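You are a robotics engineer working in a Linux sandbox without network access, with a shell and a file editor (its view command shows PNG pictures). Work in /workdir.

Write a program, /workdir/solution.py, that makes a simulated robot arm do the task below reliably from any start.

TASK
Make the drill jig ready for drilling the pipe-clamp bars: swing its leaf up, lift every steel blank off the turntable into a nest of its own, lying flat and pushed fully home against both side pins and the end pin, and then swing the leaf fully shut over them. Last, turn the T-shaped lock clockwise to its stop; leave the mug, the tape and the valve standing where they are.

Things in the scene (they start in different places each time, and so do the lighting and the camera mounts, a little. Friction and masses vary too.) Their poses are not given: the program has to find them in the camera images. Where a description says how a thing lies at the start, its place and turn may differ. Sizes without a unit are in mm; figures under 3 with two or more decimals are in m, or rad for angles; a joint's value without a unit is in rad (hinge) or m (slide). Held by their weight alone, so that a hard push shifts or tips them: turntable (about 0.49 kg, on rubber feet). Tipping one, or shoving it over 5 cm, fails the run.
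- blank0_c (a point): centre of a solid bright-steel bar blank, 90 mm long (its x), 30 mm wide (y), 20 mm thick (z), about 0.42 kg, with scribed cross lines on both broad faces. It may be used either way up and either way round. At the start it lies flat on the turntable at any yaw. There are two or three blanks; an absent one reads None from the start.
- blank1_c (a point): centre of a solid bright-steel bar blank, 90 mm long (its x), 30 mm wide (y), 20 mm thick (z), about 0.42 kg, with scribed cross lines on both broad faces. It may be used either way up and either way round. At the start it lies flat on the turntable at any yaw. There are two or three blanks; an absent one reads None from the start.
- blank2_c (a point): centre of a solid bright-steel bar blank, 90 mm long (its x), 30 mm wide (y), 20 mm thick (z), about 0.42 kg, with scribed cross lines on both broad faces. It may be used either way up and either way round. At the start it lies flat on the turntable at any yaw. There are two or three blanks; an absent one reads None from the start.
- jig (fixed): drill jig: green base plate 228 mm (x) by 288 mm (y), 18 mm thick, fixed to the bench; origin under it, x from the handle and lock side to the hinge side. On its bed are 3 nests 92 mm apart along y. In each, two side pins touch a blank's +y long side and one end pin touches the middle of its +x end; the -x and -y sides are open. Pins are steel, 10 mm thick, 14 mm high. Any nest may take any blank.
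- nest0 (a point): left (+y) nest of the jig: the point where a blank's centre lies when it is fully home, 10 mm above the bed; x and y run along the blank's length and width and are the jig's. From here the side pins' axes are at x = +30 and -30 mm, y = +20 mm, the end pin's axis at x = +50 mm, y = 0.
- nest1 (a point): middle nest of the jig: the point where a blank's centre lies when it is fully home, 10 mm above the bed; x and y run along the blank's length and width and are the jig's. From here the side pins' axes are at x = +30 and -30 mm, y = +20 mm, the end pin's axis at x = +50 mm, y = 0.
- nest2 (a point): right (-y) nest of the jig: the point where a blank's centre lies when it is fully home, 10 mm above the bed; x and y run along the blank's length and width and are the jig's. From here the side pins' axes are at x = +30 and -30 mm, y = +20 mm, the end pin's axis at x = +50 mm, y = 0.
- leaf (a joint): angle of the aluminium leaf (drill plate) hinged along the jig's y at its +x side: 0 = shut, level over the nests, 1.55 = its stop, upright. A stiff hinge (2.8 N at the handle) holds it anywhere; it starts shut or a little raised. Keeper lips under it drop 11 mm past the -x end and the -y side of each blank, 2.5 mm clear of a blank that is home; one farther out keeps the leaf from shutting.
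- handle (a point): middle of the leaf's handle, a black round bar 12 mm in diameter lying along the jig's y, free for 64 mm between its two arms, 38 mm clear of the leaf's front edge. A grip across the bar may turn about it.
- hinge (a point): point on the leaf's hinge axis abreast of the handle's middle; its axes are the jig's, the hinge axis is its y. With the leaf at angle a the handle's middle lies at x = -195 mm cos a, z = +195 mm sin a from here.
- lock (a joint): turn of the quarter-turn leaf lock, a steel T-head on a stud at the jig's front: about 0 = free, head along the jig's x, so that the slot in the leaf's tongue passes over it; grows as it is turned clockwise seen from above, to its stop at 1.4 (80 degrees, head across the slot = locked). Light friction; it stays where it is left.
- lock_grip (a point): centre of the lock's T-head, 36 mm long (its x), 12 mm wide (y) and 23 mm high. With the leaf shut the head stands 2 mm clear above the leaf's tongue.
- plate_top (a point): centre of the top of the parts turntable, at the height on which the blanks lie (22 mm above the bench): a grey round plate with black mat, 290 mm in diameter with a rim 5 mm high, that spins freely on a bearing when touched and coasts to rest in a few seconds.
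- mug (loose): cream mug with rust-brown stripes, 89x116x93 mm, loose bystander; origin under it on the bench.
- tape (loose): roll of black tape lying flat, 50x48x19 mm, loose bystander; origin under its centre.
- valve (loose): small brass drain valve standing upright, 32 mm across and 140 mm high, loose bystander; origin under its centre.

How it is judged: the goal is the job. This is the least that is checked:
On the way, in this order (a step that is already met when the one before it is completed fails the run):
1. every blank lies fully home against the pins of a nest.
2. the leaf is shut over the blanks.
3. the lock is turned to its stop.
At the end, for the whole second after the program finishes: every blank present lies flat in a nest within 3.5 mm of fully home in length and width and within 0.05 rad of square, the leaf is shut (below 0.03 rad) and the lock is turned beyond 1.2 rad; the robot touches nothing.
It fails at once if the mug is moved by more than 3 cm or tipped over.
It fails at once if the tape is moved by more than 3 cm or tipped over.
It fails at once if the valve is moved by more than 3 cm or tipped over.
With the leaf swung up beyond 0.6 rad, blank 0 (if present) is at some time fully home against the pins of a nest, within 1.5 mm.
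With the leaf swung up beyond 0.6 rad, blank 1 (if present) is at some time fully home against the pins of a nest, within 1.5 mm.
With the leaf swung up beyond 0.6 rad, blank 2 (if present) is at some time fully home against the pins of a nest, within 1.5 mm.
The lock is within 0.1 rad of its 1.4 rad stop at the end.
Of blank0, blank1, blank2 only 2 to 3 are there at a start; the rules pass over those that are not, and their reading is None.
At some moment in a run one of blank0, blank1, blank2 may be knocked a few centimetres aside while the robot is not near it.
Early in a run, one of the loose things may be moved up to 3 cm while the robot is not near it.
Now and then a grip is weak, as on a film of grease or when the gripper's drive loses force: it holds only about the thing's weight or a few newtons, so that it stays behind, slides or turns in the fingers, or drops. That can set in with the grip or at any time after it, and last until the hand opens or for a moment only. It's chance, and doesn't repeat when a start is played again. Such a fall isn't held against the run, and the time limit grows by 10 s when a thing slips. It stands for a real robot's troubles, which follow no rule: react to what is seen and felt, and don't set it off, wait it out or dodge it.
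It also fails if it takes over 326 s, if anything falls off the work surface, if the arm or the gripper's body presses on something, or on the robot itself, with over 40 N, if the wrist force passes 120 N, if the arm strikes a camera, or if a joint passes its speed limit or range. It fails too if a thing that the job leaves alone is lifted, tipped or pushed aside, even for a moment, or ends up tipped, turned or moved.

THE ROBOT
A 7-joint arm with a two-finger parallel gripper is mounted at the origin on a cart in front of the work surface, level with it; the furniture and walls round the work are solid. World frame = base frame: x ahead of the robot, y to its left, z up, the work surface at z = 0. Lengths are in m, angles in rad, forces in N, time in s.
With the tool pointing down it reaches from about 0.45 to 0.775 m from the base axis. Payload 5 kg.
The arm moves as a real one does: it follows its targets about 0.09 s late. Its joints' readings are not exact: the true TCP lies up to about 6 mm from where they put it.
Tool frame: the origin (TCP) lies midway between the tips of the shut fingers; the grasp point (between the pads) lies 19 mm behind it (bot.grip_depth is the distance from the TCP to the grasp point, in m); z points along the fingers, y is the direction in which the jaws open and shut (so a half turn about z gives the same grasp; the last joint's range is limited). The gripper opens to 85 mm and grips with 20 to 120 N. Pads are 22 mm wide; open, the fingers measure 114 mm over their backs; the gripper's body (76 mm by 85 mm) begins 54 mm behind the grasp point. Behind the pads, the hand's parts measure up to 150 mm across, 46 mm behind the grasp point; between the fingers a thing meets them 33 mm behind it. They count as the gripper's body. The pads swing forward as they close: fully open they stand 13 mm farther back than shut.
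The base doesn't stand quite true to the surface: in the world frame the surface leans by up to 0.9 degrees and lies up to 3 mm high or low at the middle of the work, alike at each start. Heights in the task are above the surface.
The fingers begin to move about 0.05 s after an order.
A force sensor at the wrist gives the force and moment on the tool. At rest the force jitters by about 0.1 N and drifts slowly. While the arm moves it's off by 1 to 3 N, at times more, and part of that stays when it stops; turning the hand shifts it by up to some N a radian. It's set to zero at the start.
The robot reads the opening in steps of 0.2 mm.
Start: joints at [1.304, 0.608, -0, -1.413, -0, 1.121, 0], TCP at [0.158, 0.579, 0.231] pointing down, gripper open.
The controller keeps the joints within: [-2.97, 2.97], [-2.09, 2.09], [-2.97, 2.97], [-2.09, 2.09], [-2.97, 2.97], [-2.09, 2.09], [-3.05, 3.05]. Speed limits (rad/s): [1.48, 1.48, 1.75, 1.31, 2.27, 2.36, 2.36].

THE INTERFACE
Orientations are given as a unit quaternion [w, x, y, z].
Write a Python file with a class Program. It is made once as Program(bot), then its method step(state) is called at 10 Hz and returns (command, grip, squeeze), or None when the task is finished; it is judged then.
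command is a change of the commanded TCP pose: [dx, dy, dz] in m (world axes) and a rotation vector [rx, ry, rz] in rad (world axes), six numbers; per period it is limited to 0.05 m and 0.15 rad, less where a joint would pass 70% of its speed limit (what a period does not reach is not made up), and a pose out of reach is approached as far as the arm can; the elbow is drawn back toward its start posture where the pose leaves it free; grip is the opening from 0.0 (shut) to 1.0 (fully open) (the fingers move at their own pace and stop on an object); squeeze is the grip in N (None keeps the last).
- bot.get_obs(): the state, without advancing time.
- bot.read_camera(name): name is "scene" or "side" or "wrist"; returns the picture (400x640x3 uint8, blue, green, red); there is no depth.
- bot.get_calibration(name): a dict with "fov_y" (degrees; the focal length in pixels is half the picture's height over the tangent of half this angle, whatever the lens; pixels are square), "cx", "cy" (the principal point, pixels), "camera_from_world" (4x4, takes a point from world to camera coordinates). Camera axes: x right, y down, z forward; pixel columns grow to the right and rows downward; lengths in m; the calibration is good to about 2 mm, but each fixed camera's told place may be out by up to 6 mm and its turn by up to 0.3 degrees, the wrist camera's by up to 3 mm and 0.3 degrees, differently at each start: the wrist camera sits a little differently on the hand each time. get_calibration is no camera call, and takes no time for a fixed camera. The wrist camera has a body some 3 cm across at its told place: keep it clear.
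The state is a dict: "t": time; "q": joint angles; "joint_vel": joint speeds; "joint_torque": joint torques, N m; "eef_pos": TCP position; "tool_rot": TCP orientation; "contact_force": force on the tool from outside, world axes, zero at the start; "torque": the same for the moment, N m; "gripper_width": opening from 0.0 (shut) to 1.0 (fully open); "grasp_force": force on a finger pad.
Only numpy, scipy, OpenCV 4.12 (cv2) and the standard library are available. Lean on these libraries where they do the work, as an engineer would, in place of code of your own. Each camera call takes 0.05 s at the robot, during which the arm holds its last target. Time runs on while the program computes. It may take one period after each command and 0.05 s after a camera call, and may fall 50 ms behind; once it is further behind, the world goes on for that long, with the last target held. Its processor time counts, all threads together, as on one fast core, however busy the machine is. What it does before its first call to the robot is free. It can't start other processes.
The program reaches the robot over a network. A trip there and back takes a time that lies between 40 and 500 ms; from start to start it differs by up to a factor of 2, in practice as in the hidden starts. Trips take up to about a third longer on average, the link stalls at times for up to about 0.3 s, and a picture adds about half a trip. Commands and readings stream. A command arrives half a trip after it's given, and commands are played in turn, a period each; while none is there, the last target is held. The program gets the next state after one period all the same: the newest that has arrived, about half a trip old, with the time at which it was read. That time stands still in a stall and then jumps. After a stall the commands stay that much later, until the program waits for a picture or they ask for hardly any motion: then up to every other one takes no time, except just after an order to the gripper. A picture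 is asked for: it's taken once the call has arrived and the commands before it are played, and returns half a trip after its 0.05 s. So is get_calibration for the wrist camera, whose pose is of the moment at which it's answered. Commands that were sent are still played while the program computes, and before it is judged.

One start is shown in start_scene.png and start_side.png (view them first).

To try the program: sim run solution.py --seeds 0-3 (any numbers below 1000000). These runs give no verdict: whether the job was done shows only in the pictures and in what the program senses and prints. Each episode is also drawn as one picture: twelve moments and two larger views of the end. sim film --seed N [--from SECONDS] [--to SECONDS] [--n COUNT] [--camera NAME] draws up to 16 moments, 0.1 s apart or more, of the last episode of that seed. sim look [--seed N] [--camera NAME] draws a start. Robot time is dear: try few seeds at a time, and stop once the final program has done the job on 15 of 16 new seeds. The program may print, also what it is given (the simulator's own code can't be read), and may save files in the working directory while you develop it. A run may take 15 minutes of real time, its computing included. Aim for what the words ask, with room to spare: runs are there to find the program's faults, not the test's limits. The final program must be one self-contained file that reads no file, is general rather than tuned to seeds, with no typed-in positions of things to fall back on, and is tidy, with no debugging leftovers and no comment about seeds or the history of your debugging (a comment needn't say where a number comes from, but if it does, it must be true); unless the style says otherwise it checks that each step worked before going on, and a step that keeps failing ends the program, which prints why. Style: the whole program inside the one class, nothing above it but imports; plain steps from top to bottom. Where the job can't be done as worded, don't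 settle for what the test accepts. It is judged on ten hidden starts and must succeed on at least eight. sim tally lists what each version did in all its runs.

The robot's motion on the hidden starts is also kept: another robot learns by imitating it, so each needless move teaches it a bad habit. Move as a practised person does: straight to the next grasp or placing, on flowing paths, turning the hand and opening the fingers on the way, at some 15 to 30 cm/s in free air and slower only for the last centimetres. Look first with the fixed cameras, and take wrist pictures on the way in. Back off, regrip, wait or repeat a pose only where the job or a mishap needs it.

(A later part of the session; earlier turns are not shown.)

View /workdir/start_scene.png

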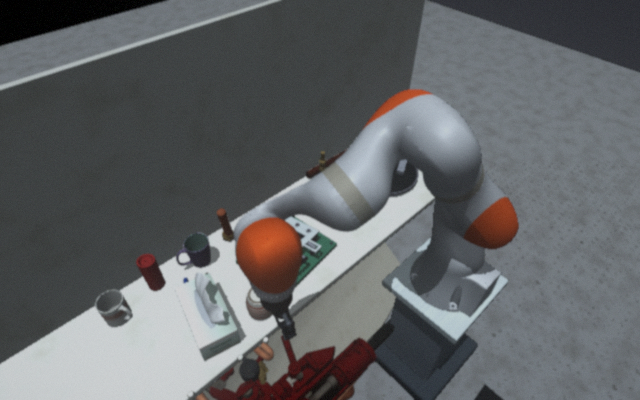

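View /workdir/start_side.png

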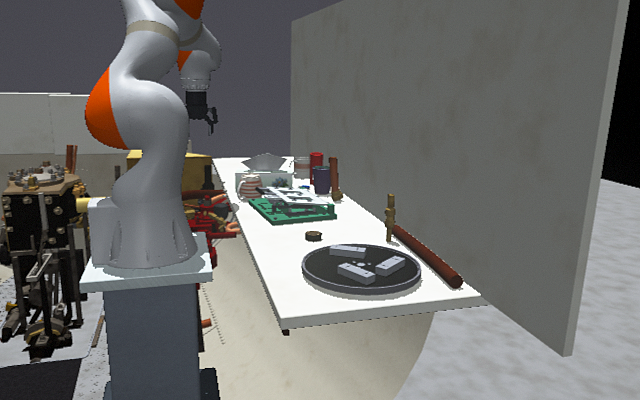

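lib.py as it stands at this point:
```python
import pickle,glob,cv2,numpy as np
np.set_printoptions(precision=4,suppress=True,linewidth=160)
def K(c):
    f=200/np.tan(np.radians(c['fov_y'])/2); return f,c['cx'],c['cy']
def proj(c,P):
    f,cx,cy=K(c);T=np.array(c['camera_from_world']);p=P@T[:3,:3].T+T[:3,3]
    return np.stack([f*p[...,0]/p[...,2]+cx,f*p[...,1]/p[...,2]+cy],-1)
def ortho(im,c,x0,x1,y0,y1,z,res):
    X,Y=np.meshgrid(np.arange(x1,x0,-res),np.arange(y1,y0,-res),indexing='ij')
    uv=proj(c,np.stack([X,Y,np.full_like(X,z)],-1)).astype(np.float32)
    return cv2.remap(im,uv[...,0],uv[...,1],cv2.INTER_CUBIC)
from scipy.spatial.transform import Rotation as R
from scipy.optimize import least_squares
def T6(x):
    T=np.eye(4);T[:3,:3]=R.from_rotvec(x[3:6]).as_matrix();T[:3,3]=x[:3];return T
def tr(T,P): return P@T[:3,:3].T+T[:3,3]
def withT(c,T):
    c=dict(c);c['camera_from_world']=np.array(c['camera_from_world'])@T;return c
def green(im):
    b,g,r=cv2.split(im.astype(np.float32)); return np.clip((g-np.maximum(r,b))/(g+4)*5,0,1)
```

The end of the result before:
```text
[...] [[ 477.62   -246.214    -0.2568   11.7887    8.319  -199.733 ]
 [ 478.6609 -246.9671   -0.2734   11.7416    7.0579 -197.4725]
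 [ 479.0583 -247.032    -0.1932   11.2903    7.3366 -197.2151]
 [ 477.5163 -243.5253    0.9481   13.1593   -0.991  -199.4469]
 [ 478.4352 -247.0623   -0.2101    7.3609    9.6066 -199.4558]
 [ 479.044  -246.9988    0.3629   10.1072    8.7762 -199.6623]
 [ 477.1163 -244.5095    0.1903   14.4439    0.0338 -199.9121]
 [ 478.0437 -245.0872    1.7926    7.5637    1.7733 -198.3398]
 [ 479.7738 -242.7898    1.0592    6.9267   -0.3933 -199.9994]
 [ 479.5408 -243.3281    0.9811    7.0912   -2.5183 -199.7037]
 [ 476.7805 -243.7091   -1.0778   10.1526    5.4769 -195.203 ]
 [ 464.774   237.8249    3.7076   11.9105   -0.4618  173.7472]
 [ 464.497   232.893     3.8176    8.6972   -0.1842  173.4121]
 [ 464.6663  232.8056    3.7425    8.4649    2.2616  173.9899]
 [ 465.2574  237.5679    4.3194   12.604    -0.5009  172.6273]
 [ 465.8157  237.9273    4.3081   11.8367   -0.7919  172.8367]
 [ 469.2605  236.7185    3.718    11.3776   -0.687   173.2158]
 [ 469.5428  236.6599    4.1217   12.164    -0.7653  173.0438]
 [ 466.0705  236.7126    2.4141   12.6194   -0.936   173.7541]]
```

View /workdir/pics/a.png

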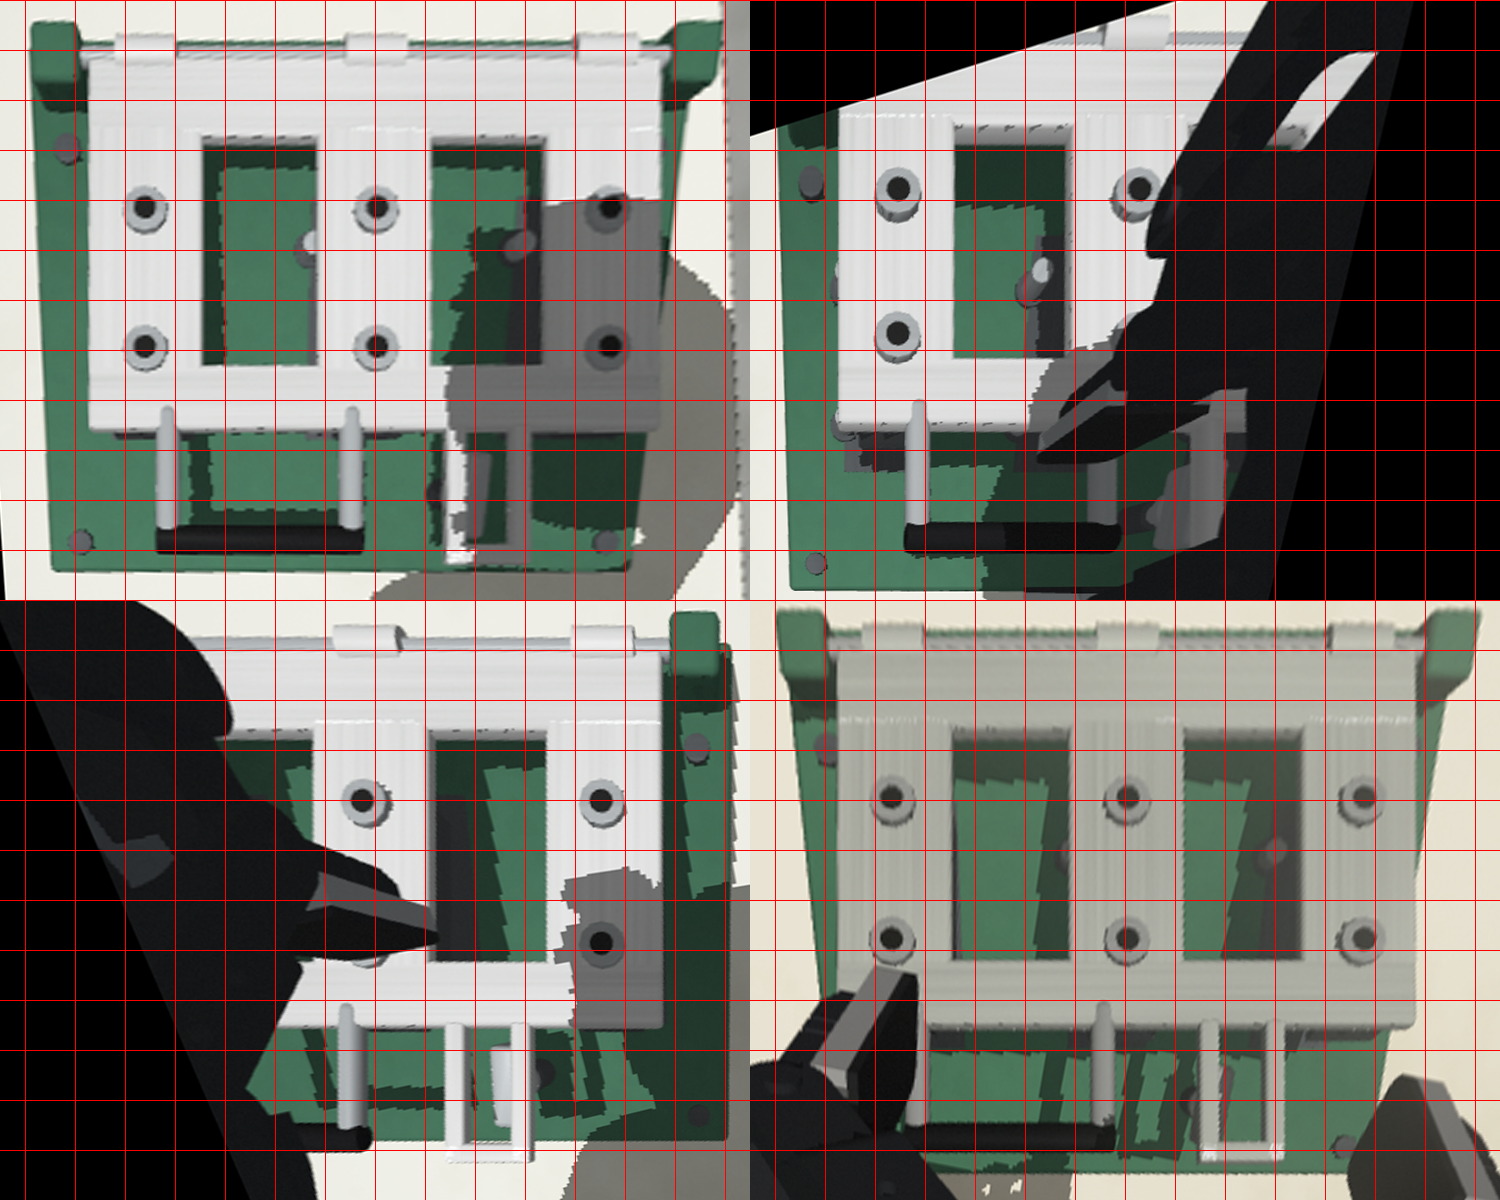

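```bash
cd /workdir; cat > solution.py <<'E'
from itertools import combinations, product
from types import SimpleNamespace

import cv2
import numpy as np
from scipy.interpolate import BSpline
from scipy.optimize import least_squares
from scipy.spatial.transform import Rotation


class Program:
    """Opens the drill jig, loads every blank, shuts the leaf and locks it.

    The job is a generator that yields one command per period. Lengths are in m. A pose is a 4x4
    matrix. A hand pose is [x, y, z, yaw, pitch]: the TCP, the heading of the hand's camera side
    (not wrapped, so it also tells how the last joint stands) and a turn about the jaws' axis.
    """

    # The jig, in a frame on the bench under the middle nest.
    BED = 0.018
    NESTS = (-0.092, 0.0, 0.092)
    HINGE = np.array([0.095, 0.046, 0.0438])
    HANDLE_RADIUS = 0.195
    LEAF_OPEN = 1.52
    LOCK_TOP = np.array([-0.077, -0.046, 0.0728])
    LOCK_STOP = 1.4

    # A blank, in a frame at its centre. Its two punch marks are not evenly placed.
    BLANK = np.array([0.045, 0.015, 0.010])
    MARKS = np.array([[0.030, 0.0, 0.010], [-0.025, 0.0, 0.010]])
    TABLE_TOP = 0.022
    TABLE_RADIUS = 0.145

    # The robot.
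    JAWS = 0.085
    SHOULDER = np.array([0.0, 0.0, 0.36])
    WRIST_TO_TCP = 0.2994
    MIN_REACH = 0.417
    SPEED = 0.28

    def __init__(self, bot):
        self.bot = bot
        self.state = bot.get_obs()
        self.fresh = True
        self.position = np.array(self.state["eef_pos"])
        self.rotation = Rotation.from_quat(self.state["tool_rot"], scalar_first=True).as_matrix()
        self.hand = np.r_[self.position, self.heading(self.rotation), 0.0]
        self.opening, self.squeeze = self.JAWS, 20.0
        self.camera_in_tool = None
        self.up = np.array([0.0, 0.0, 1.0])
        self.jig = self.table = self.valve = self.held = None
        self.leaf = 0.0
        self.loose = []
        self.seated = {}
        self.count = 2
        self.commands = self.job()

    def step(self, state):
        self.fresh = state["t"] > self.state["t"]
        self.state = state
        try:
            return next(self.commands, None)
        except RuntimeError as reason:
            print(f"Stopped: {reason}")
            return None

    # ------------------------------------------------------------------ the job

    def job(self):
        self.find_stations()
        yield from self.first_look_at_jig()
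        for _ in range(3):
            yield from self.open_leaf()
            yield from self.load_blanks()
            if (yield from self.shut_leaf()):
                break
        else:
            raise RuntimeError("the leaf does not shut over the blanks")
        yield from self.turn_lock()
        print(f"Done: {len(self.seated)} blanks home, leaf shut and locked.")

    def find_stations(self):
        """Places the jig and the turntable roughly, from the fixed side camera."""
        view = self.picture("side")
        self.jig = self.search_jig(view, np.array([0.55, 0.0]), (0.35, 0.65))
        self.table = self.search_table(view, np.array([0.55, 0.0]), (0.35, 0.65))
        self.side = np.sign(self.bearing(self.jig[:3, 3]) - self.heading(self.jig)) or 1.0

    def first_look_at_jig(self):
        above = self.on_jig(-0.04, 0.0, 0.29)
        yield from self.follow([self.hand, np.r_[above, self.handle_yaw(), 0.0]])
        view = yield from self.look()
        self.jig = self.search_jig(view, self.jig[:2, 3], (0.22, 0.26))
        self.fit_jig(view, bed_visible=False)
        self.leaf = self.measure_leaf(view)

    def open_leaf(self):
        for _ in range(5):
            yield from self.swing_leaf(self.LEAF_OPEN)
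            yield from self.follow([self.hand, self.hand + [0, 0, 0.055, 0, 0]])
            view = yield from self.look()
            self.fit_jig(view, bed_visible=self.leaf > 1.2)
            self.leaf = self.measure_leaf(view)
            if self.leaf > self.LEAF_OPEN - 0.06:
                return
            print(f"The leaf stayed at {self.leaf:.2f} rad; taking the handle again.")
        raise RuntimeError("the leaf does not open")

    def load_blanks(self):
        if not self.seated:
            yield from self.survey(self.table)
        for _ in range(12):
            if not self.loose and len(self.seated) < self.count:
                yield from self.search_for_blanks()
            if not self.loose:
                return
            if (yield from self.pick_blank()):
                yield from self.place_blank()
        raise RuntimeError("a blank cannot be brought home")

    def shut_leaf(self):
        """Returns False if a blank has to be put right first."""
        above = self.handle_pose(self.leaf) + [0, 0, 0.05, 0, 0]
        self.opening = 0.04
        yield from self.travel(above)
        view = yield from self.look()
        self.fit_jig(view, bed_visible=True)
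        self.leaf = self.measure_leaf(view)
        self.update_blanks(view, tolerance=0.0025)
        if self.loose:
            return False
        for _ in range(4):
            blocked = yield from self.swing_leaf(0.0)
            if self.leaf < 0.15:
                yield from self.travel(self.lock_pose(0.0) + [0, 0, 0.08, 0, 0])
            else:
                yield from self.follow([self.hand, self.hand + [0, 0, 0.055, 0, 0]])
            view = yield from self.look()
            self.fit_jig(view, bed_visible=False)
            self.leaf = self.measure_leaf(view)
            if self.leaf < 0.02:
                self.lock = self.measure_lock(view)
                return True
            print(f"The leaf stayed at {self.leaf:.2f} rad.")
            if blocked and self.leaf > 0.05:
                self.seated = {}
                return False
        raise RuntimeError("the leaf does not shut")

    def turn_lock(self):
        for _ in range(4):
            self.opening = 0.036
            grasp = self.lock_pose(self.lock)
            yield from self.descend(grasp)
            if (yield from self.grip(0.012, 25.0)):
                yield from self.turn_to_stop()
            yield from self.release(0.034)
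            yield from self.follow([self.hand, self.hand + [0, 0, 0.08, 0, 0]])
            view = yield from self.look()
            self.fit_jig(view, bed_visible=False)
            self.lock = self.measure_lock(view)
            if self.lock > self.LOCK_STOP - 0.07:
                return
            print(f"The lock stayed at {self.lock:.2f} rad; turning it again.")
        raise RuntimeError("the lock does not turn to its stop")

    # ------------------------------------------------------------------ leaf and lock

    def handle_yaw(self):
        return self.heading(self.jig) + self.side * np.pi / 2

    def handle_pose(self, angle):
        bar = self.transform(self.jig @ self.leaf_frame(angle), [-self.HANDLE_RADIUS, 0, 0])
        return self.hand_at(bar, self.handle_yaw(), 0.015)

    def lock_pose(self, angle):
        return self.hand_at(self.on_jig(*self.LOCK_TOP), self.heading(self.jig) - angle, 0.017)

    def swing_leaf(self, goal):
        """Takes the handle, swings it to the goal and lets go. Returns whether it met a stop."""
        self.opening = 0.038
        grasp = self.handle_pose(self.leaf)
        if abs(grasp[3] - self.hand[3]) > 0.5:
            yield from self.travel(grasp + [0, 0, 0.05, 0, 0])
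        yield from self.descend(grasp)
        rest = self.force()
        stopped = False
        if (yield from self.grip(0.012, 22.0)):
            sense = np.sign(goal - self.leaf)
            angles = self.leaf + (goal + 0.02 * (goal == 0) - self.leaf) * self.progress(
                abs(goal - self.leaf) / 0.85, ramp=7)
            if goal == 0:
                angles = np.r_[angles, np.arange(0.016, -0.03, -0.004)]
            give = np.zeros(3)
            for angle in angles:
                along = sense * (self.jig @ self.leaf_frame(self.leaf))[:3, 2]
                load = self.force() - rest
                stopped = -load @ along > (9.0 if abs(angle - goal) < 0.03 else 25.0)
                if self.width() < 0.006 or stopped:
                    break
                if self.fresh:
                    give += 1.5e-5 * (load - (load @ along) * along)
                self.leaf = angle
                yield self.command(self.handle_pose(angle) + np.r_[give, 0, 0])
        yield from self.release(0.038)
        return stopped

    def turn_to_stop(self):
        """Turns the gripped lock clockwise until its stop is felt, giving way sideways."""
        start, rest_torque = self.lock, self.state["torque"][2]
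        near = self.LOCK_STOP - 0.03
        angles = np.r_[start + (near - start) * self.progress(abs(near - start) / 1.2),
                       np.arange(near + 0.012, self.LOCK_STOP + 0.09, 0.012)]
        give = np.zeros(3)
        for angle in angles:
            if angle > near - 0.1 and self.state["torque"][2] - rest_torque > 0.3:
                break
            if self.fresh:
                give[:2] += 3e-5 * (self.force() - self.free_force)[:2]
            yield self.command(self.lock_pose(angle) + np.r_[give, 0, 0])

    # ------------------------------------------------------------------ blanks

    def survey(self, centre):
        """Looks down on a place from high enough to see the whole turntable."""
        self.opening = self.JAWS
        yaw = self.bearing(centre) + np.clip(self.hand[3] - self.bearing(centre), -2.0, 2.0)
        yield from self.travel(np.r_[centre[:2], 0.27, yaw, 0.0])
        view = yield from self.look()
        self.update_blanks(view)

    def search_for_blanks(self):
        for place in (self.hand[:3], self.table, self.on_jig(-0.05, 0, 0)):
            yield from self.survey(place)
            if self.loose or len(self.seated) >= self.count:
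                return
        raise RuntimeError("a blank is missing")

    def next_nest(self):
        """Nests fill from -y, so that a blank knocked off its pins stays out of the empty ones."""
        table_on_left = self.transform(np.linalg.inv(self.jig), self.table)[1] > 0
        order = (1, 2, 0) if self.count == 2 and table_on_left else (0, 1, 2)
        return next(nest for nest in order if nest not in self.seated)

    def nest_yaw(self, nest):
        """Heading that keeps the camera away from the raised leaf."""
        yaw = self.heading(self.jig)
        turn = self.bearing(self.on_jig(0, self.NESTS[nest], 0)) - yaw
        return yaw + np.pi * np.sign(turn + 0.03 * self.side)

    def choose_grasp(self, candidates):
        """Returns the blank, hand pose and opening with most room and least turning of the hand."""
        options = []
        place_yaw = self.nest_yaw(self.next_nest())
        for blank in candidates:
            obstacles = self.obstacles(ignore=blank)
            for half_turns, shift, opening in product(range(-2, 3), (0, -0.007, 0.007), (0.052, 0.042)):
                yaw = self.heading(blank) + half_turns * np.pi
                if abs(yaw - self.bearing(blank[:3, 3])) > 3.1:
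                    continue
                grasp = self.hand_at(self.transform(blank, [shift, 0, 0]), yaw, 0.0045)
                room = self.clearance([grasp], opening, obstacles, None)[0]
                cost = (abs(yaw - self.hand[3]) + abs(yaw - place_yaw) + 30 * abs(shift) - 30 * opening
                        + 3 * np.linalg.norm(grasp[:2] - self.hand[:2]) + 1000 * max(0.0, 0.006 - room))
                options.append((cost, blank, grasp, opening))
        return min(options, key=lambda option: option[0])[1:]

    def pick_blank(self):
        blank, grasp, self.opening = self.choose_grasp(self.loose)
        for _ in range(5):
            yield from self.travel(grasp + [0, 0, 0.085, 0, 0])
            view = yield from self.look()
            seen = self.update_blanks(view)
            if not seen:
                self.loose = [other for other in self.loose if other is not blank]
                return False
            expected = blank[:3, 3]
            nearest = min(seen, key=lambda other: np.linalg.norm(other[:3, 3] - expected))
            blank, grasp, self.opening = self.choose_grasp([nearest])
            if np.linalg.norm(blank[:3, 3] - expected) < 0.015:
                break
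        if not (yield from self.descend(grasp)) or not (yield from self.grip(0.030, 35.0)):
            print("Missed the blank; looking again.")
            yield from self.release(0.052)
            return False
        self.loose = [other for other in self.loose if other is not blank]
        self.held = np.linalg.inv(self.tool_pose(self.hand)) @ blank
        return True

    def place_blank(self):
        nest = self.next_nest()
        home = self.jig @ self.pose([0, self.NESTS[nest], self.BED + self.BLANK[2]])
        pitch = np.arcsin(self.held[0, 2])
        above = np.r_[self.transform(home, [-0.004, -0.004, 0.035]), self.nest_yaw(nest), -pitch]
        yield from self.travel(above)
        if self.width() < 0.015:
            print("The blank slipped out of the fingers; looking for it.")
            self.held = None
            return
        view = yield from self.look()
        self.fit_jig(view, bed_visible=True)
        blank = self.measure_held(view)
        yield from self.seat(blank, nest)
        self.held = None
        yield from self.release(0.046)
        check = np.r_[self.on_jig(-0.01, 0.6 * self.NESTS[nest], 0.14), self.hand[3], 0.0]
        yield from self.follow([self.hand, self.hand + [0, 0, 0.07, 0, 0], check])
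        view = yield from self.look()
        self.fit_jig(view, bed_visible=True)
        self.update_blanks(view, tolerance=0.001)
        if nest not in self.seated:
            print("The blank is not home; taking it again.")

    def seat(self, blank, nest):
        """Lowers the blank to just above the bed, beside the pins, and pushes it against them."""
        turn = (self.heading(self.jig) - self.heading(blank) + np.pi / 2) % np.pi - np.pi / 2
        in_hand = self.transform(np.linalg.inv(self.tool_pose(self.hand)), blank[:3, 3])

        def hand_for(x, y, z):
            centre = self.on_jig(x, self.NESTS[nest] + y, self.BED + self.BLANK[2] + z)
            hand = np.r_[centre, self.hand[3] + turn, self.hand[4]]
            hand[:3] -= self.tool_pose(hand)[:3, :3] @ in_hand
            return hand

        path = [self.hand, hand_for(-0.004, -0.004, 0.012), hand_for(-0.004, -0.004, 0.001),
                hand_for(0.0004, 0.0004, 0.001)]
        yield from self.follow(path, landing=0.012, limit=12.0)
        yield from self.hold(1)
        pushed = np.zeros(3)
        for _ in range(25):
            load = self.jig[:3, :3].T @ (self.free_force - self.force())
            if np.all((load[:2] > 4.5) | (pushed[:2] > 0.005)):
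                break
            move = np.zeros(3)
            if self.fresh:
                move[:2] = np.clip(5e-5 * (8.0 - load[:2]), -4e-4, 4e-4 * (pushed[:2] <= 0.005))
                move[2] = 2e-4 * (load[2] < -8.0)
            pushed += move
            yield self.command(self.hand + np.r_[self.jig[:3, :3] @ move, 0, 0])

    # ------------------------------------------------------------------ moving

    def force(self):
        return np.array(self.state["contact_force"])

    def width(self):
        return self.state["gripper_width"] * self.JAWS

    def tool_pose(self, hand):
        """Square to the bench, but leaning out where the wrist would come too near the shoulder."""
        position, yaw, pitch = hand[:3], hand[3], hand[4]
        level = self.turn(np.cross([0, 0, 1], self.up))
        rotation = level @ self.turn([0, 0, yaw]) @ self.turn([0, pitch, 0]) @ np.diag([1.0, -1.0, -1.0])
        wrist = position - self.WRIST_TO_TCP * rotation[:, 2] - self.SHOULDER
        short = np.sqrt(max(self.MIN_REACH ** 2 - wrist[2] ** 2, 0.0)) - np.hypot(*wrist[:2])
        if short > 0:
            axis = np.array([-wrist[1], wrist[0], 0.0]) / np.hypot(*wrist[:2])
            rotation = self.turn(axis * short / self.WRIST_TO_TCP) @ rotation
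        pose = np.eye(4)
        pose[:3, :3], pose[:3, 3] = rotation, position
        return pose

    def hand_at(self, point, yaw, depth):
        """Hand pose whose fingertips reach the given depth past a point."""
        hand = np.r_[point, yaw, 0.0]
        hand[:3] += depth * self.tool_pose(hand)[:3, 2]
        return hand

    def command(self, hand):
        pose = self.tool_pose(hand)
        turn = Rotation.from_matrix(pose[:3, :3] @ self.rotation.T).as_rotvec()
        change = np.r_[pose[:3, 3] - self.position, turn]
        self.hand, self.position, self.rotation = np.array(hand), pose[:3, 3], pose[:3, :3]
        return change, self.opening / self.JAWS, self.squeeze

    def hold(self, periods):
        for _ in range(periods):
            yield np.zeros(6), self.opening / self.JAWS, self.squeeze

    def grip(self, size, squeeze):
        """Shuts the fingers and returns whether they hold something of the given size."""
        self.opening, self.squeeze = 0.0, squeeze
        for _ in range(15):
            before = self.width()
            yield from self.hold(1)
            settled = self.fresh and abs(self.width() - before) < 0.001
            if settled and (self.state["grasp_force"] > 0.5 * squeeze or self.width() < size):
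                break
        return abs(self.width() - size) < 0.005

    def release(self, opening):
        self.opening = opening
        for _ in range(10):
            yield from self.hold(1)
            if self.width() > opening - 0.008:
                break

    @staticmethod
    def progress(duration, ramp=5):
        """Share of a move that is done after each period, starting and ending gently."""
        rate = np.convolve(np.ones(max(1, int(np.ceil(duration * 10)))), np.hanning(ramp + 2)[1:-1])
        return np.cumsum(rate) / rate.sum()

    def path(self, corners, landing=0.04):
        """Hand poses, one per period, along a curve that rounds the corners and lands slowly."""
        degree = min(2, len(corners) - 1)
        knots = np.r_[[0] * degree, np.linspace(0, 1, len(corners) - degree + 1), [1] * degree]
        curve = BSpline(knots, np.array(corners), degree)(np.linspace(0, 1, 150))
        steps = np.diff(curve, axis=0)
        lengths = np.linalg.norm(steps[:, :3], axis=1)
        speed = np.minimum(self.SPEED, landing + 6.0 * np.cumsum(lengths[::-1])[::-1])
        reach = np.linalg.norm(curve[:, :3] + [0, 0, self.WRIST_TO_TCP] - self.SHOULDER, axis=1)
        last_joint = np.arctan2(curve[:, 1], curve[:, 0]) - curve[:, 3]
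        times = np.max([lengths / speed, np.abs(np.diff(reach)) / 0.23, np.abs(steps[:, 3]) / 1.35,
                        np.abs(np.diff(last_joint)) / 1.4, np.abs(steps[:, 4]) / 0.6], axis=0)
        times = np.r_[0, np.cumsum(times + 1e-9)]
        moments = self.progress(times[-1], ramp=4) * times[-1]
        return np.column_stack([np.interp(moments, times, column) for column in curve.T])

    def follow(self, corners, landing=0.04, limit=25.0):
        """Moves along a curve. Returns False if it ends early, on a collision or a lost blank."""
        start = self.force()
        for hand in self.path(corners, landing):
            if np.linalg.norm(self.force() - start) > limit:
                push = self.force() - start
                clear = np.array(self.state["eef_pos"]) + 0.0005 * push / np.linalg.norm(push)
                yield self.command(np.r_[clear, self.hand[3:]])
                return False
            if self.held is not None and self.width() < 0.015:
                return False
            yield self.command(hand)
        return True

    def descend(self, goal):
        """Comes down on a grasp, lined up with it for the last centimetres."""
        gap = self.hand[2] - goal[2]
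        return (yield from self.follow([self.hand, goal + [0, 0, min(0.8 * gap, 0.1), 0, 0],
                                        goal + [0, 0, min(0.4 * gap, 0.03), 0, 0], goal], landing=0.03))

    def travel(self, goal):
        """Moves to a hand pose by the quickest of a few arcs that keep clear of everything."""
        start, obstacles = self.hand, self.obstacles()
        if np.linalg.norm(goal[:2] - start[:2]) < 0.03 and start[2] > goal[2] - 0.02:
            return (yield from self.follow([start, goal]))
        best = None
        opening = 0.03 if self.held is not None else self.opening
        top = max(start[2], goal[2])
        for rise, bow in product((-1, 0.0, 0.03, 0.06, 0.12), (0.0, 0.05, 0.11)):
            corners = np.array([start, start, (start + goal) / 2, goal, goal])
            if rise < 0 and min(start[2], goal[2]) < 0.1:
                continue
            if rise >= 0:
                corners[1:4, 2] = top + rise
            corners[2, :3] -= bow * self.jig[:3, 0]
            path = self.path(corners)
            room = self.clearance(path, opening, obstacles, self.held)
            cost = len(path) + 20 * rise + 4e4 * np.sum(np.maximum(0.018 - room, 0) ** 2)
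            if best is None or cost < best[0]:
                best = cost, corners
        return (yield from self.follow(best[1]))

    def obstacles(self, ignore=None):
        """What the hand has to keep clear of, as (pose, half sizes) of boxes."""
        leaf = self.jig @ self.leaf_frame(self.leaf)
        boxes = [(blank, self.BLANK) for blank in self.loose + list(self.seated.values())
                 if blank is not ignore]
        boxes.append((leaf @ self.pose([-0.098, -self.HINGE[1], -0.004]), [0.106, 0.115, 0.013]))
        boxes.append((self.jig @ self.pose(self.LOCK_TOP * [1, 1, 0.5]), [0.018, 0.008, 0.0365]))
        for nest, (x, y) in product(self.NESTS, ((-0.03, 0.02), (0.03, 0.02), (0.05, 0.0))):
            boxes.append((self.jig @ self.pose([x, nest + y, self.BED]), [0.005, 0.005, 0.014]))
        if self.valve is not None:
            boxes.append((self.pose(self.valve), [0.016, 0.016, 0.14]))
        return boxes

    def clearance(self, hands, opening, obstacles, held):
        """Least distance from points on the hand and its load to the obstacles, for each hand pose."""
        half = opening / 2
        outline = [(0.011, half, 0.002), (0.011, half + 0.008, 0.002), (0.011, half + 0.012, 0.025),
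                   (0.015, half + 0.02, 0.045), (0.018, 0.06 + 0.35 * half, 0.065),
                   (0.038, 0.043, 0.075), (0.038, 0.043, 0.12), (0.042, 0.042, 0.17), (0.058, 0.0, 0.17),
                   (0.0, 0.058, 0.17), (0.042, 0.042, 0.22), (0.058, 0.0, 0.22), (0.0, 0.058, 0.22)]
        points = [(a * x, b * y, -height) for x, y, height in outline for a in (-1, 0, 1) for b in (-1, 1)]
        points += product((0.05, 0.08), (-0.032, -0.002), (-0.157, -0.127))
        if held is not None:
            corners = np.array(list(product(np.linspace(-1, 1, 7), (-1, 0, 1), (-1,)))) * self.BLANK
            points += list(self.transform(held, corners))
        points = np.array(points)
        world = np.concatenate([self.transform(self.tool_pose(hand), points) for hand in hands])
        room = np.full(len(world), np.inf)
        for pose, size in obstacles:
            outside = np.abs((world - pose[:3, 3]) @ pose[:3, :3]) - size
            depth = np.maximum(np.maximum(outside[:, 0], outside[:, 1]), outside[:, 2])
            room = np.minimum(room, depth)
        return room.reshape(len(hands), -1).min(axis=1)

    # ------------------------------------------------------------------ seeing

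    def picture(self, name):
        image = self.bot.read_camera(name).astype(np.float32)
        calibration = self.bot.get_calibration(name)
        blue, green, red = cv2.split(image)
        from_world = np.array(calibration["camera_from_world"])
        return SimpleNamespace(
            image=image, log=np.log(image + 8), from_world=from_world, pose=np.linalg.inv(from_world),
            green=np.clip(5 * (green - np.maximum(red, blue)) / (green + 4), 0, 1),
            focal=len(image) / 2 / np.tan(np.radians(calibration["fov_y"]) / 2),
            centre=np.array([calibration["cx"], calibration["cy"]]))

    def look(self):
        """Takes a wrist picture at rest, and notes where the arm has really come to stand."""
        yield from self.hold(1)
        view = self.picture("wrist")
        self.free_force = self.force()
        if self.camera_in_tool is None:
            yield from self.hold(1)
            tool = self.pose(self.state["eef_pos"])
            tool[:3, :3] = Rotation.from_quat(self.state["tool_rot"], scalar_first=True).as_matrix()
            self.camera_in_tool = np.linalg.inv(tool) @ view.pose
        tool = view.pose @ np.linalg.inv(self.camera_in_tool)
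        self.position, self.rotation = tool[:3, 3], tool[:3, :3]
        self.hand[:3] = self.position
        return view

    def project(self, view, points):
        local = self.transform(view.from_world, points)
        return view.focal * local[..., :2] / local[..., 2:] + view.centre

    @staticmethod
    def rays(view, pixels):
        return np.c_[(pixels - view.centre) / view.focal, np.ones(len(pixels))] @ view.pose[:3, :3].T

    @staticmethod
    def sample(image, pixels):
        flat = pixels.reshape(-1, pixels.shape[-2], 2).astype(np.float32)
        values = cv2.remap(image, flat, None, cv2.INTER_LINEAR, borderMode=cv2.BORDER_REPLICATE)
        return values.reshape(pixels.shape[:-1] + image.shape[2:])

    def top_view(self, view, image, centre, half, height, cell):
        """The image laid out on a level plane (rows along x), and each cell's place."""
        x, y = np.meshgrid(*(c + np.arange(-h, h, cell) for c, h in zip(centre, half)), indexing="ij")
        points = np.dstack([x, y, np.full_like(x, height)])
        pixels = self.project(view, points).astype(np.float32)
        return cv2.remap(image, pixels, None, cv2.INTER_LINEAR), points

    @staticmethod
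    def best_match(plan, points, template):
        _, score, _, (column, row) = cv2.minMaxLoc(
            cv2.matchTemplate(plan, template.astype(np.float32), cv2.TM_CCORR))
        place = points[row + len(template) // 2, column + len(template) // 2]
        return score / np.sum(template > 0), np.r_[place[:2], 0.0]

    def search_jig(self, view, centre, half, cell=0.004):
        """Finds the green plate's outline; its hinge side faces away from the robot."""
        plan, points = self.top_view(view, view.green, centre, half, self.BED, cell)
        x, y = np.mgrid[-45:46, -45:46] * cell
        found = []
        for yaw in np.arange(-0.6, 0.61, 0.03):
            outside = np.maximum(np.abs(x * np.cos(yaw) + y * np.sin(yaw)) - 0.114,
                                 np.abs(y * np.cos(yaw) - x * np.sin(yaw)) - 0.144)
            found.append((*self.best_match(plan, points, -np.sign(outside) * (np.abs(outside) < 0.02)), yaw))
        score, place, yaw = max(found, key=lambda match: match[0])
        if score < 0.15:
            raise RuntimeError("the jig is not in sight")
        return self.pose(place, [0, 0, yaw])

    def search_table(self, view, centre, half, cell=0.005):
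        """Finds the turntable's black mat."""
        dark = ((view.image[..., 1] < 70) & (view.green < 0.5)).astype(np.float32)
        plan, points = self.top_view(view, dark, centre, half, self.TABLE_TOP, cell)
        radius = np.hypot(*np.mgrid[-34:35, -34:35]) * cell
        mat = self.TABLE_RADIUS - 0.005
        score, place = self.best_match(plan, points, np.sign(mat - radius) * (radius < 0.17))
        if score < 0.2:
            raise RuntimeError("the turntable is not in sight")
        return place

    def find_edges(self, view, image, probes, reach):
        """Searches across model edges. Probes are (point, tangent) pairs in the world.

        In a one-channel image an edge is a fall from the tangent's left to its right, seen from
        above; in a colour image it is any change. Returns pixels, normals and strengths.
        """
        pixels = self.project(view, probes[:, 0])
        tangents = self.project(view, probes[:, 0] + 0.001 * probes[:, 1]) - pixels
        normals = tangents[:, ::-1] * [-1, 1] / np.linalg.norm(tangents, axis=1, keepdims=True)
        offsets = np.arange(-reach - 1, reach + 2)
        profiles = self.sample(image, pixels[:, None] + (np.r_[offsets, reach + 2] - 0.5)[:, None] * normals[:, None])
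        change = -np.diff(profiles, axis=1)
        change = np.maximum(change, 0) if image.ndim == 2 else np.linalg.norm(change, axis=2)
        wide = change[:, :-2] + change[:, 1:-1] + change[:, 2:]
        peak = np.argmax((wide + change[:, 1:-1]) / (1 + (offsets[1:-1] / (reach + 1)) ** 2), axis=1)
        rows = np.arange(len(probes))
        strength = wide[rows, peak]
        shift = offsets[peak + 1] + (change[rows, peak + 2] - change[rows, peak]) / (strength + 1e-6)
        inside = np.all((pixels > 2) & (pixels < np.array(image.shape[1::-1]) - 3), axis=1)
        return pixels + shift[:, None] * normals, normals, strength * inside

    @staticmethod
    def line(start, end, spacing):
        start, end = np.array(start, float), np.array(end, float)
        length = np.linalg.norm(end - start)
        count = max(2, round(length / spacing))
        return [(start + (end - start) * (i + 0.5) / count, (end - start) / length) for i in range(count)]

    def placed(self, pose, probes):
        return np.stack([self.transform(pose, probes[:, 0]), probes[:, 1] @ pose[:3, :3].T], axis=1)

    def fit_jig(self, view, bed_visible):
        """Refines the jig's pose on the borders of its green: rim, bolt heads and the nests' pads."""
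        rim = [(0.075, 0.1434), (-0.1144, 0.1434), (-0.1144, -0.1434), (0.075, -0.1434)]
        probes = [p for a, b in zip(rim, rim[1:]) for p in self.line((*a, 0.0163), (*b, 0.0163), 0.008)]
        for x, y, a in product((-0.0998, 0.0698), (-0.1278, 0.1278), np.arange(8) * np.pi / 4):
            probes.append(((x + 0.006 * np.cos(a), y + 0.006 * np.sin(a), 0.021), (np.sin(a), -np.cos(a), 0)))
        for y in self.NESTS if bed_visible else ():
            pad = [(0.052, y - 0.02), (-0.052, y - 0.02), (-0.052, y + 0.02), (0.052, y + 0.02)]
            probes += [p for a, b in zip(pad, pad[1:]) for p in self.line((*a, self.BED), (*b, self.BED), 0.007)]
        probes, start, change = np.array(probes), self.jig, np.zeros(6)
        scale = view.focal / view.pose[2, 3]
        for reach in (int(0.011 * scale), int(0.005 * scale), 3, 2):
            pose = start @ self.pose(change[:3], change[3:])
            pixels, normals, strength = self.find_edges(view, view.green, self.placed(pose, probes), reach)
            found = strength > 0.5
            if found.sum() < 25:
                raise RuntimeError("the jig is not where it was")

            def misfit(x):
                model = self.project(view, self.transform(start @ self.pose(x[:3], x[3:]), probes[found, 0]))
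                return np.r_[np.sum((model - pixels[found]) * normals[found], axis=1),
                             x / [0.01, 0.01, 0.01, 0.02, 0.02, 0.05]]

            change = self.robust_fit(misfit, change, reach / 5)
        self.jig = start @ self.pose(change[:3], change[3:])

    @staticmethod
    def robust_fit(misfit, start, tolerance):
        return least_squares(misfit, start, loss="soft_l1" if tolerance > 1.5 else "cauchy",
                             f_scale=tolerance, x_scale=0.01, ftol=1e-3, max_nfev=8).x

    def find_spots(self, view, radius, height):
        """Pixel centres of dark round spots of a given radius that lie at about a given height."""
        size = view.focal * radius / (view.pose[2, 3] - height)

        def disc(r):
            return cv2.getStructuringElement(cv2.MORPH_ELLIPSE, (2 * int(round(r)) + 1,) * 2)

        dip = cv2.morphologyEx(view.log[..., 1], cv2.MORPH_BLACKHAT, disc(1.4 * size + 1))
        mask = cv2.morphologyEx((dip > 0.4).astype(np.uint8), cv2.MORPH_OPEN, disc(max(1, 0.45 * size)))
        _, _, stats, centres = cv2.connectedComponentsWithStats(mask)
        area = stats[:, cv2.CC_STAT_AREA] / (np.pi * size ** 2)
        return centres[(area > 0.3) & (area < 2.4) & (stats[:, 2:4].max(axis=1) < 3.3 * size + 2)]

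    def measure_leaf(self, view):
        """The angle at which the black handle and the drill bushes best fit the picture."""
        holes = np.r_[self.find_spots(view, 0.0042, 0.06 + 0.09 * np.sin(self.leaf)), [[-99.0, -99.0]]]
        bushes = [(-u, y - self.HINGE[1], 0.0079) for u in (0.065, 0.12) for y in self.NESTS]
        bar = [(-self.HANDLE_RADIUS, y, 0) for y in np.linspace(-0.028, 0.028, 9)]
        brightness = view.log[..., 1] + 0.5 * view.green
        angles, scores = np.arange(-0.03, 1.6, 0.004), []
        for angle in angles:
            leaf = self.jig @ self.leaf_frame(angle)
            axis = self.transform(leaf, bar)
            across = np.cross(leaf[:3, 1], axis[4] - view.pose[:3, 3])
            across *= 0.001 / np.linalg.norm(across)
            strips = np.multiply.outer([-9, -7.5, 7.5, 9, -4.5, -2, 2, 4.5], across)[:, None] + axis
            shades = self.sample(brightness, self.project(view, strips))
            contrast = np.minimum(shades[:2].mean(axis=0), shades[2:4].mean(axis=0)) - shades[4:].mean(axis=0)
            gaps = np.linalg.norm(self.project(view, self.transform(leaf, bushes))[:, None] - holes, axis=2)
            scores.append(np.clip(contrast, 0, 2).mean() + 0.6 * np.sum(1 / (1 + (gaps.min(axis=1) / 2) ** 2)))
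        if max(scores) < 0.4:
            raise RuntimeError("the leaf is not in sight")
        return angles[np.argmax(scores)]

    def measure_lock(self, view):
        """The turn at which the T-head's outline best fits the picture."""
        corners = [(0.018, 0.0057, -0.001), (-0.018, 0.0057, -0.001), (-0.018, -0.0057, -0.001), (0.018, -0.0057, -0.001)]
        probes = np.array([p for a, b in zip(corners, corners[1:] + corners[:1]) for p in self.line(a, b, 0.003)])
        angles = np.arange(-0.2, 1.6, 0.01)
        scores = [np.minimum(self.find_edges(view, view.log, self.placed(
            self.jig @ self.pose(self.LOCK_TOP, [0, 0, -angle]), probes), 0)[2], 0.6).mean() for angle in angles]
        return angles[np.argmax(np.convolve(scores, np.hanning(9), "same"))]

    def blank_outline(self, view, blank):
        """Probes on the borders of a blank's top, and on the foot of each side that shows."""
        eye = self.transform(np.linalg.inv(blank), view.pose[:3, 3])
        corners = np.array([(1, 1, 1), (-1, 1, 1), (-1, -1, 1), (1, -1, 1), (1, 1, 1)]) * (self.BLANK - 0.0003)
        probes = []
        for a, b in zip(corners, corners[1:]):
            probes += self.line(a, b, 0.004)[1:-1]
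            if np.cross(b - a, eye - a)[2] < -0.01 * np.linalg.norm(b - a):
                probes += self.line(a * [1, 1, -1], b * [1, 1, -1], 0.004)[1:-1]
        return np.array(probes)

    def find_blanks(self, view, height=0.04):
        """Finds blanks by their pairs of punch marks, taking them to lie level.

        Returns for each its marks' pixels and its pose both ways round, the likelier one first.
        """
        spots = self.find_spots(view, 0.0022, height)
        rays = self.rays(view, spots)
        rays /= -(rays @ self.up)[:, None]
        scribes = np.array([[(x + dx, y, 0.01) for x in self.MARKS[:, 0] for y in (-0.009, -0.006, 0.006, 0.009)]
                            for dx in (-0.003, 0.003, -0.0005, 0.0, 0.0005)])
        face = np.array(list(product(np.linspace(-0.018, 0.023, 8), (-0.007, 0.0, 0.007), (0.01,))))
        found = []
        for i, j in combinations(range(len(spots)), 2):
            depth = (self.MARKS[0, 0] - self.MARKS[1, 0]) / np.linalg.norm(rays[i] - rays[j])
            if abs(view.pose[2, 3] - depth - height) > 0.045:
                continue
            poses = []
            for first, second in ((i, j), (j, i)):
                along = (rays[first] - rays[second]) / np.linalg.norm(rays[first] - rays[second])
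                pose = np.eye(4)
                pose[:3, :3] = np.column_stack([along, np.cross(self.up, along), self.up])
                pose[:3, 3] = view.pose[:3, 3] + depth * rays[first] - pose[:3, :3] @ self.MARKS[0]
                poses.append((spots[[first, second]], pose))
            shades = self.sample(view.log[..., 1], self.project(view, self.transform(pose, scribes)))
            scribed = np.sort(shades[:2].min(axis=0) - shades[2:].min(axis=0))[2]
            steel = np.sort(self.sample(view.log[..., 1], self.project(view, self.transform(pose, face))))[1]
            if scribed > 0.1 and steel > self.sample(view.log[..., 1], spots[[i, j]]).min() + 0.25:
                found.append(sorted(poses, key=lambda option: -self.end_contrast(view, option[1])))
        return found

    def end_contrast(self, view, blank):
        probes = self.blank_outline(view, blank)
        ends = probes[np.abs(probes[:, 1, 1]) > 0.5]
        return np.minimum(self.find_edges(view, view.log, self.placed(blank, ends), 0)[2], 1.0).mean()

    def measure_held(self, view):
        expected = self.tool_pose(self.hand) @ self.held
        seen = [pose for ways in self.find_blanks(view, expected[2, 3] + self.BLANK[2]) for _, pose in ways
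                if pose[:3, 0] @ expected[:3, 0] > 0.9 and np.linalg.norm(pose[:2, 3] - expected[:2, 3]) < 0.03]
        return seen[0] if seen else expected

    def update_blanks(self, view, tolerance=None):
        """Takes in the blanks in a picture and returns those that are not home.

        With a tolerance, the jig has been fitted to this picture and blanks in it are judged anew.
        """
        seen = []
        for (marks, blank), _ in self.find_blanks(view):
            local = np.linalg.inv(self.jig) @ blank
            nest = int(np.argmin(np.abs(np.array(self.NESTS) - local[1, 3])))
            if tolerance and self.error_in_nest(view, marks, nest) < tolerance:
                self.seated[nest] = blank
            elif tolerance or nest not in self.seated or np.hypot(local[0, 3], local[1, 3] - self.NESTS[nest]) > 0.012:
                seen.append(blank)
        return seen

    # ------------------------------------------------------------------ geometry

    @staticmethod
    def turn(rotation_vector):
        return cv2.Rodrigues(np.array(rotation_vector, float))[0]

    def pose(self, position, rotation_vector=(0, 0, 0)):
        pose = np.eye(4)
        pose[:3, :3], pose[:3, 3] = self.turn(rotation_vector), position
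        return pose

    @staticmethod
    def transform(pose, points):
        return np.asarray(points) @ pose[:3, :3].T + pose[:3, 3]

    @staticmethod
    def heading(pose):
        return np.arctan2(pose[1, 0], pose[0, 0])

    @staticmethod
    def bearing(point):
        return np.arctan2(point[1], point[0])

    def on_jig(self, x, y, z):
        return self.transform(self.jig, [x, y, z])

    def leaf_frame(self, angle):
        return self.pose(self.HINGE, [0, angle, 0])
E
cat > off.py <<'E'
from lib import *
import time,importlib,solution
class Bot:
    def get_obs(s): return {'t':0,'eef_pos':np.array([.158,.579,.231]),'tool_rot':np.array([0,.7949,.6068,0]),'contact_force':np.zeros(3)}
    def read_camera(s,n): return s.im
    def get_calibration(s,n): return s.c
bot=Bot();P=solution.Program(bot)
def view(im,c):
    bot.im,bot.c=im,c;return P.picture('x')
def x6(T): return np.r_[T[:3,3],R.from_matrix(T[:3,:3]).as_rotvec()]*1000
E
cat > t1.py <<'E'
from off import *
for f in sorted(glob.glob('d/p0*')):
    d=pickle.load(open(f,'rb'));bot.im,bot.c=d['side'],d['side_cal'];t=time.process_time();P.find_stations();print(x6(P.jig),P.table,time.process_time()-t)
p2,_=pickle.load(open('d/p2.pkl','rb'));pa,_=pickle.load(open('d/p1_-304.pkl','rb'));pb,_=pickle.load(open('d/p1_205.pkl','rb'))
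for pp,idx,c in ((p2,(0,),[.47,-.23]),(pa,(3,4,7,9,10,11),[.47,-.23]),(pb,(3,4,7,9,10,11),[.47,.22])):
    for i in idx:
        v=view(*pp[i][1:3]);t=time.process_time();P.jig=P.search_jig(v,np.array(c),(.22,.26));t1=time.process_time();P.fit_jig(v,False);t2=time.process_time();a=P.measure_leaf(v);print(i,x6(P.jig),round(a,3),t1-t,t2-t1,time.process_time()-t2)
J=T6(np.array([.479,-.247,0,0.005,0.003,-.199]))
for i in (1,2,4,6,7,8,9,10,11,12,18,19,20,21,22,23,24,25):
    P.jig=J;v=view(*p2[i][1:3]);P.fit_jig(v,i>3);P.leaf=1.5*(i>3)
    print(i,x6(P.jig),round(P.measure_leaf(v),3) if i<8 else '',round(P.measure_lock(v),2),[x6(np.linalg.inv(P.jig)@w[0][1]) for w in P.find_blanks(v,.04 if i not in(18,19) else .1 if i==18 else .07)])
for p in (p2[13],p2[14],p2[15],p2[16],pa[14],pa[15],pb[14],pb[15]):
    v=view(*p[1:3]);t=time.process_time();F=P.find_blanks(v);print(time.process_time()-t)
    for w in F: print('  ',x6(w[0][1]),[round(P.end_contrast(v,o[1]),2) for o in w])
E
python3 t1.py
```

```text
[464. 174.   0.   0.   0. 150.] [ 0.5  -0.15  0.  ] 0.057466813000000005
[ 468. -294.    0.    0.    0. -210.] [0.52 0.16 0.  ] 0.062322033999999915
[ 500. -198.    0.    0.    0. -150.] [0.555 0.235 0.   ] 0.05324854000000001
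[544. 134.   0.   0.   0.  30.] [ 0.44  -0.275  0.   ] 0.04943835900000004
[ 476. -278.    0.    0.    0.  -60.] [0.46 0.32 0.  ] 0.049934329999999916
[ 476. -266.    0.    0.    0. -180.] [0.47  0.195 0.   ] 0.04963163000000015
[440. 230.   0.   0.   0. -90.] [ 0.485 -0.08   0.   ] 0.048567939000000004
[ 492.  206.    0.    0.    0. -120.] [ 0.445 -0.215  0.   ] 0.050204399000000066
0 [ 478.6034 -246.5034    0.0229   13.5442    4.0043 -199.7326] 0.25 0.03296178299999997 0.01156471399999992 0.05071568900000001
3 [ 478.4107 -243.7138    1.0087   12.5632   -0.3939 -200.0179] 0.246 0.03232934300000001 0.011176214999999878 0.04689415100000005
4 [ 479.4057 -247.0235    0.0246    0.8189    3.3524 -198.3737] 0.258 0.03141972199999987 0.00976976400000007 0.046664457999999964
7 [ 478.1093 -244.6736    0.2018   12.5858    0.1209 -199.4718] 0.246 0.03067965100000003 0.011830424000000006 0.051003199000000166
9 [ 480.7724 -242.9859    1.0808   10.354     0.8782 -199.9104] 0.246 0.030695721999999925 0.011597434000000018 0.046210839000000004
10 [ 480.5169 -243.5895    0.6683    5.7109    1.4234 -199.72  ] 0.242 0.03198248300000017 0.011908453999999846 0.052095739999999946
11 [ 477.7858 -243.8189   -1.0921    9.8149    2.8849 -195.0402] 0.25 0.03257377299999975 0.011098594999999989 0.04980264900000009
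3 [465.8586 238.0049   3.8909  11.262   -0.1037 173.5809] 0.39 0.032499182999999654 0.009722704000000082 0.04870650799999998
4 [471.5888 230.4328  -3.7685  -4.3052 117.9436 113.7619] 0.086 0.032086513000000316 0.013894624999999827 0.04450029699999991
7 [466.3481 237.7448   4.4773  11.7568   1.0223 172.6746] 0.39 0.02924592100000023 0.009573983999999758 0.04774601800000022
9 [470.1809 236.8705   3.5031  13.2198  -0.9557 173.5897] 0.398 0.0293746210000001 0.010343023999999978 0.04653961799999973
10 [470.4558 236.7488   3.8838  13.6952  -1.5597 173.2637] 0.398 0.029986281000000226 0.00969954400000006 0.05301571999999988
11 [467.0652 236.7995   2.5866  14.1274  -1.4007 173.2492] 0.394 0.03124699200000025 0.010302623999999927 0.04970900899999986
1 [ 479.2843 -247.2432    0.9379    5.3039    3.6133 -199.7789] 0.246 0.0 []
2 [ 479.6322 -247.4437    1.2799    6.457     5.4665 -199.5001] 0.242 1.54 []
4 [ 479.3787 -246.6475    1.522     9.8324    4.5969 -199.6628] 1.514 0.05 []
6 [ 478.8634 -246.8112    1.6002    9.856     3.7608 -199.881 ] 1.51 0.05 []
7 [ 478.6169 -246.9159    0.2847   10.1187    5.6509 -199.4202] 1.506 0.06 []
8 [ 481.1028 -246.9966    0.6697    4.2814    3.4149 -199.5905]  0.05 []
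9 [ 481.6614 -247.155     0.444    -1.8444    3.7593 -197.584 ]  0.05 []
10 [ 481.5195 -247.2044    0.7369   -1.0093    3.4635 -197.7796]  0.01 []
11 [ 481.5847 -247.1041    1.6232   -0.3241    2.3936 -198.1018]  -0.03 []
12 [ 481.9641 -246.6449    1.5469    2.0636    2.3556 -198.4008]  1.44 []
18 [ 481.778  -246.7374    0.9018    0.9446    3.111  -198.3513]  0.04 [array([  -6.9203,   -0.0063,  109.6431,   -4.9898,    0.9613, 3131.0015])]
19 [ 482.1806 -246.5279    1.1059    1.1837    3.0094 -198.531 ]  0.04 [array([  -7.2353,   -0.3566,   64.5942,   -4.8702,    1.3464, 3130.0456])]
20 [ 482.3442 -246.4232    1.1425    0.1443    2.9788 -198.5449]  -0.02 [array([  -7.1611,   -0.5756,   27.9297,   -4.6548,   -0.2603, 3131.6295])]
21 [ 482.473  -246.1332    1.1585    0.5105    3.0945 -198.401 ]  -0.02 []
22 [ 482.8018 -246.1745    1.2002    0.3598    2.1194 -198.0559]  -0.03 [array([   0.3545,    0.1807,   27.7817,   -3.3572,    0.2218, 3135.3185])]
23 [ 482.4215 -246.3248    1.2141    0.2332    2.8396 -198.2845]  -0.03 [array([    0.2304,    -0.1124,    27.4253,     4.4668,     0.0759, -3141.1723])]
24 [ 482.004  -246.6046    1.1225    0.977     3.1981 -198.0931]  0.03 [array([    0.1575,    -0.0607,    27.5998,     5.1403,    -1.0309, -3140.6372])]
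25 [ 481.5748 -246.9081    0.8164    0.0875    3.1968 -198.2462]  0.04 [array([   0.0401,   -0.0933,   28.9729,   -5.0014,   -0.3608, 3141.1013])]
0.015395315000000132
   [548.2344 180.7919  38.1322   0.       0.     213.8938] [np.float32(1.0), np.float32(0.08)]
   [ 566.2158   72.8858   36.5956    0.        0.     1023.1599] [np.float32(0.72), np.float32(0.39)]
0.01729835599999996
   [547.3947 182.0139  36.8966   0.       0.     209.6371] [np.float32(1.0), np.float32(0.12)]
   [ 564.9366   72.6089   33.6757    0.        0.     1023.8243] [np.float32(0.71), np.float32(0.07)]
0.0197411970000001
   [548.0173 181.6235  37.2695   0.       0.     205.2782] [np.float32(0.69), np.float32(0.09)]
0.0119126740000004
0.017452495999999762
   [ 564.758    74.0086   35.2395    0.        0.     1031.0261] [np.float32(1.0), np.float32(0.1)]
   [546.8157 181.9233  39.0991   0.       0.     214.5984] [np.float32(1.0), np.float32(0.15)]
   [  418.3885   124.4144    35.0284    -0.         0.     -1267.8958] [np.float32(1.0), np.float32(0.05)]
0.021051037000000328
   [547.4899 180.3666  36.0177   0.       0.     213.9205] [np.float32(1.0), np.float32(0.05)]
   [ 565.676    71.3551   33.5224    0.        0.     1023.5039] [np.float32(0.99), np.float32(0.35)]
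   [  418.9222   122.8212    35.8181    -0.         0.     -1278.6094] [np.float32(1.0), np.float32(0.05)]
0.008743912999999992
   [  554.9085  -189.9186    32.586     -0.        -0.     -2268.0858] [np.float32(1.0), np.float32(0.03)]
   [ 446.6709 -144.2285   35.8534    0.        0.      413.9791] [np.float32(0.65), np.float32(0.38)]
0.012945714999999858
   [  554.0253  -191.8485    33.0053    -0.        -0.     -2260.8886] [np.float32(0.98), np.float32(0.04)]
   [ 444.732  -146.0509   33.2876    0.        0.      412.2431] [np.float32(0.66), np.float32(0.22)]
```

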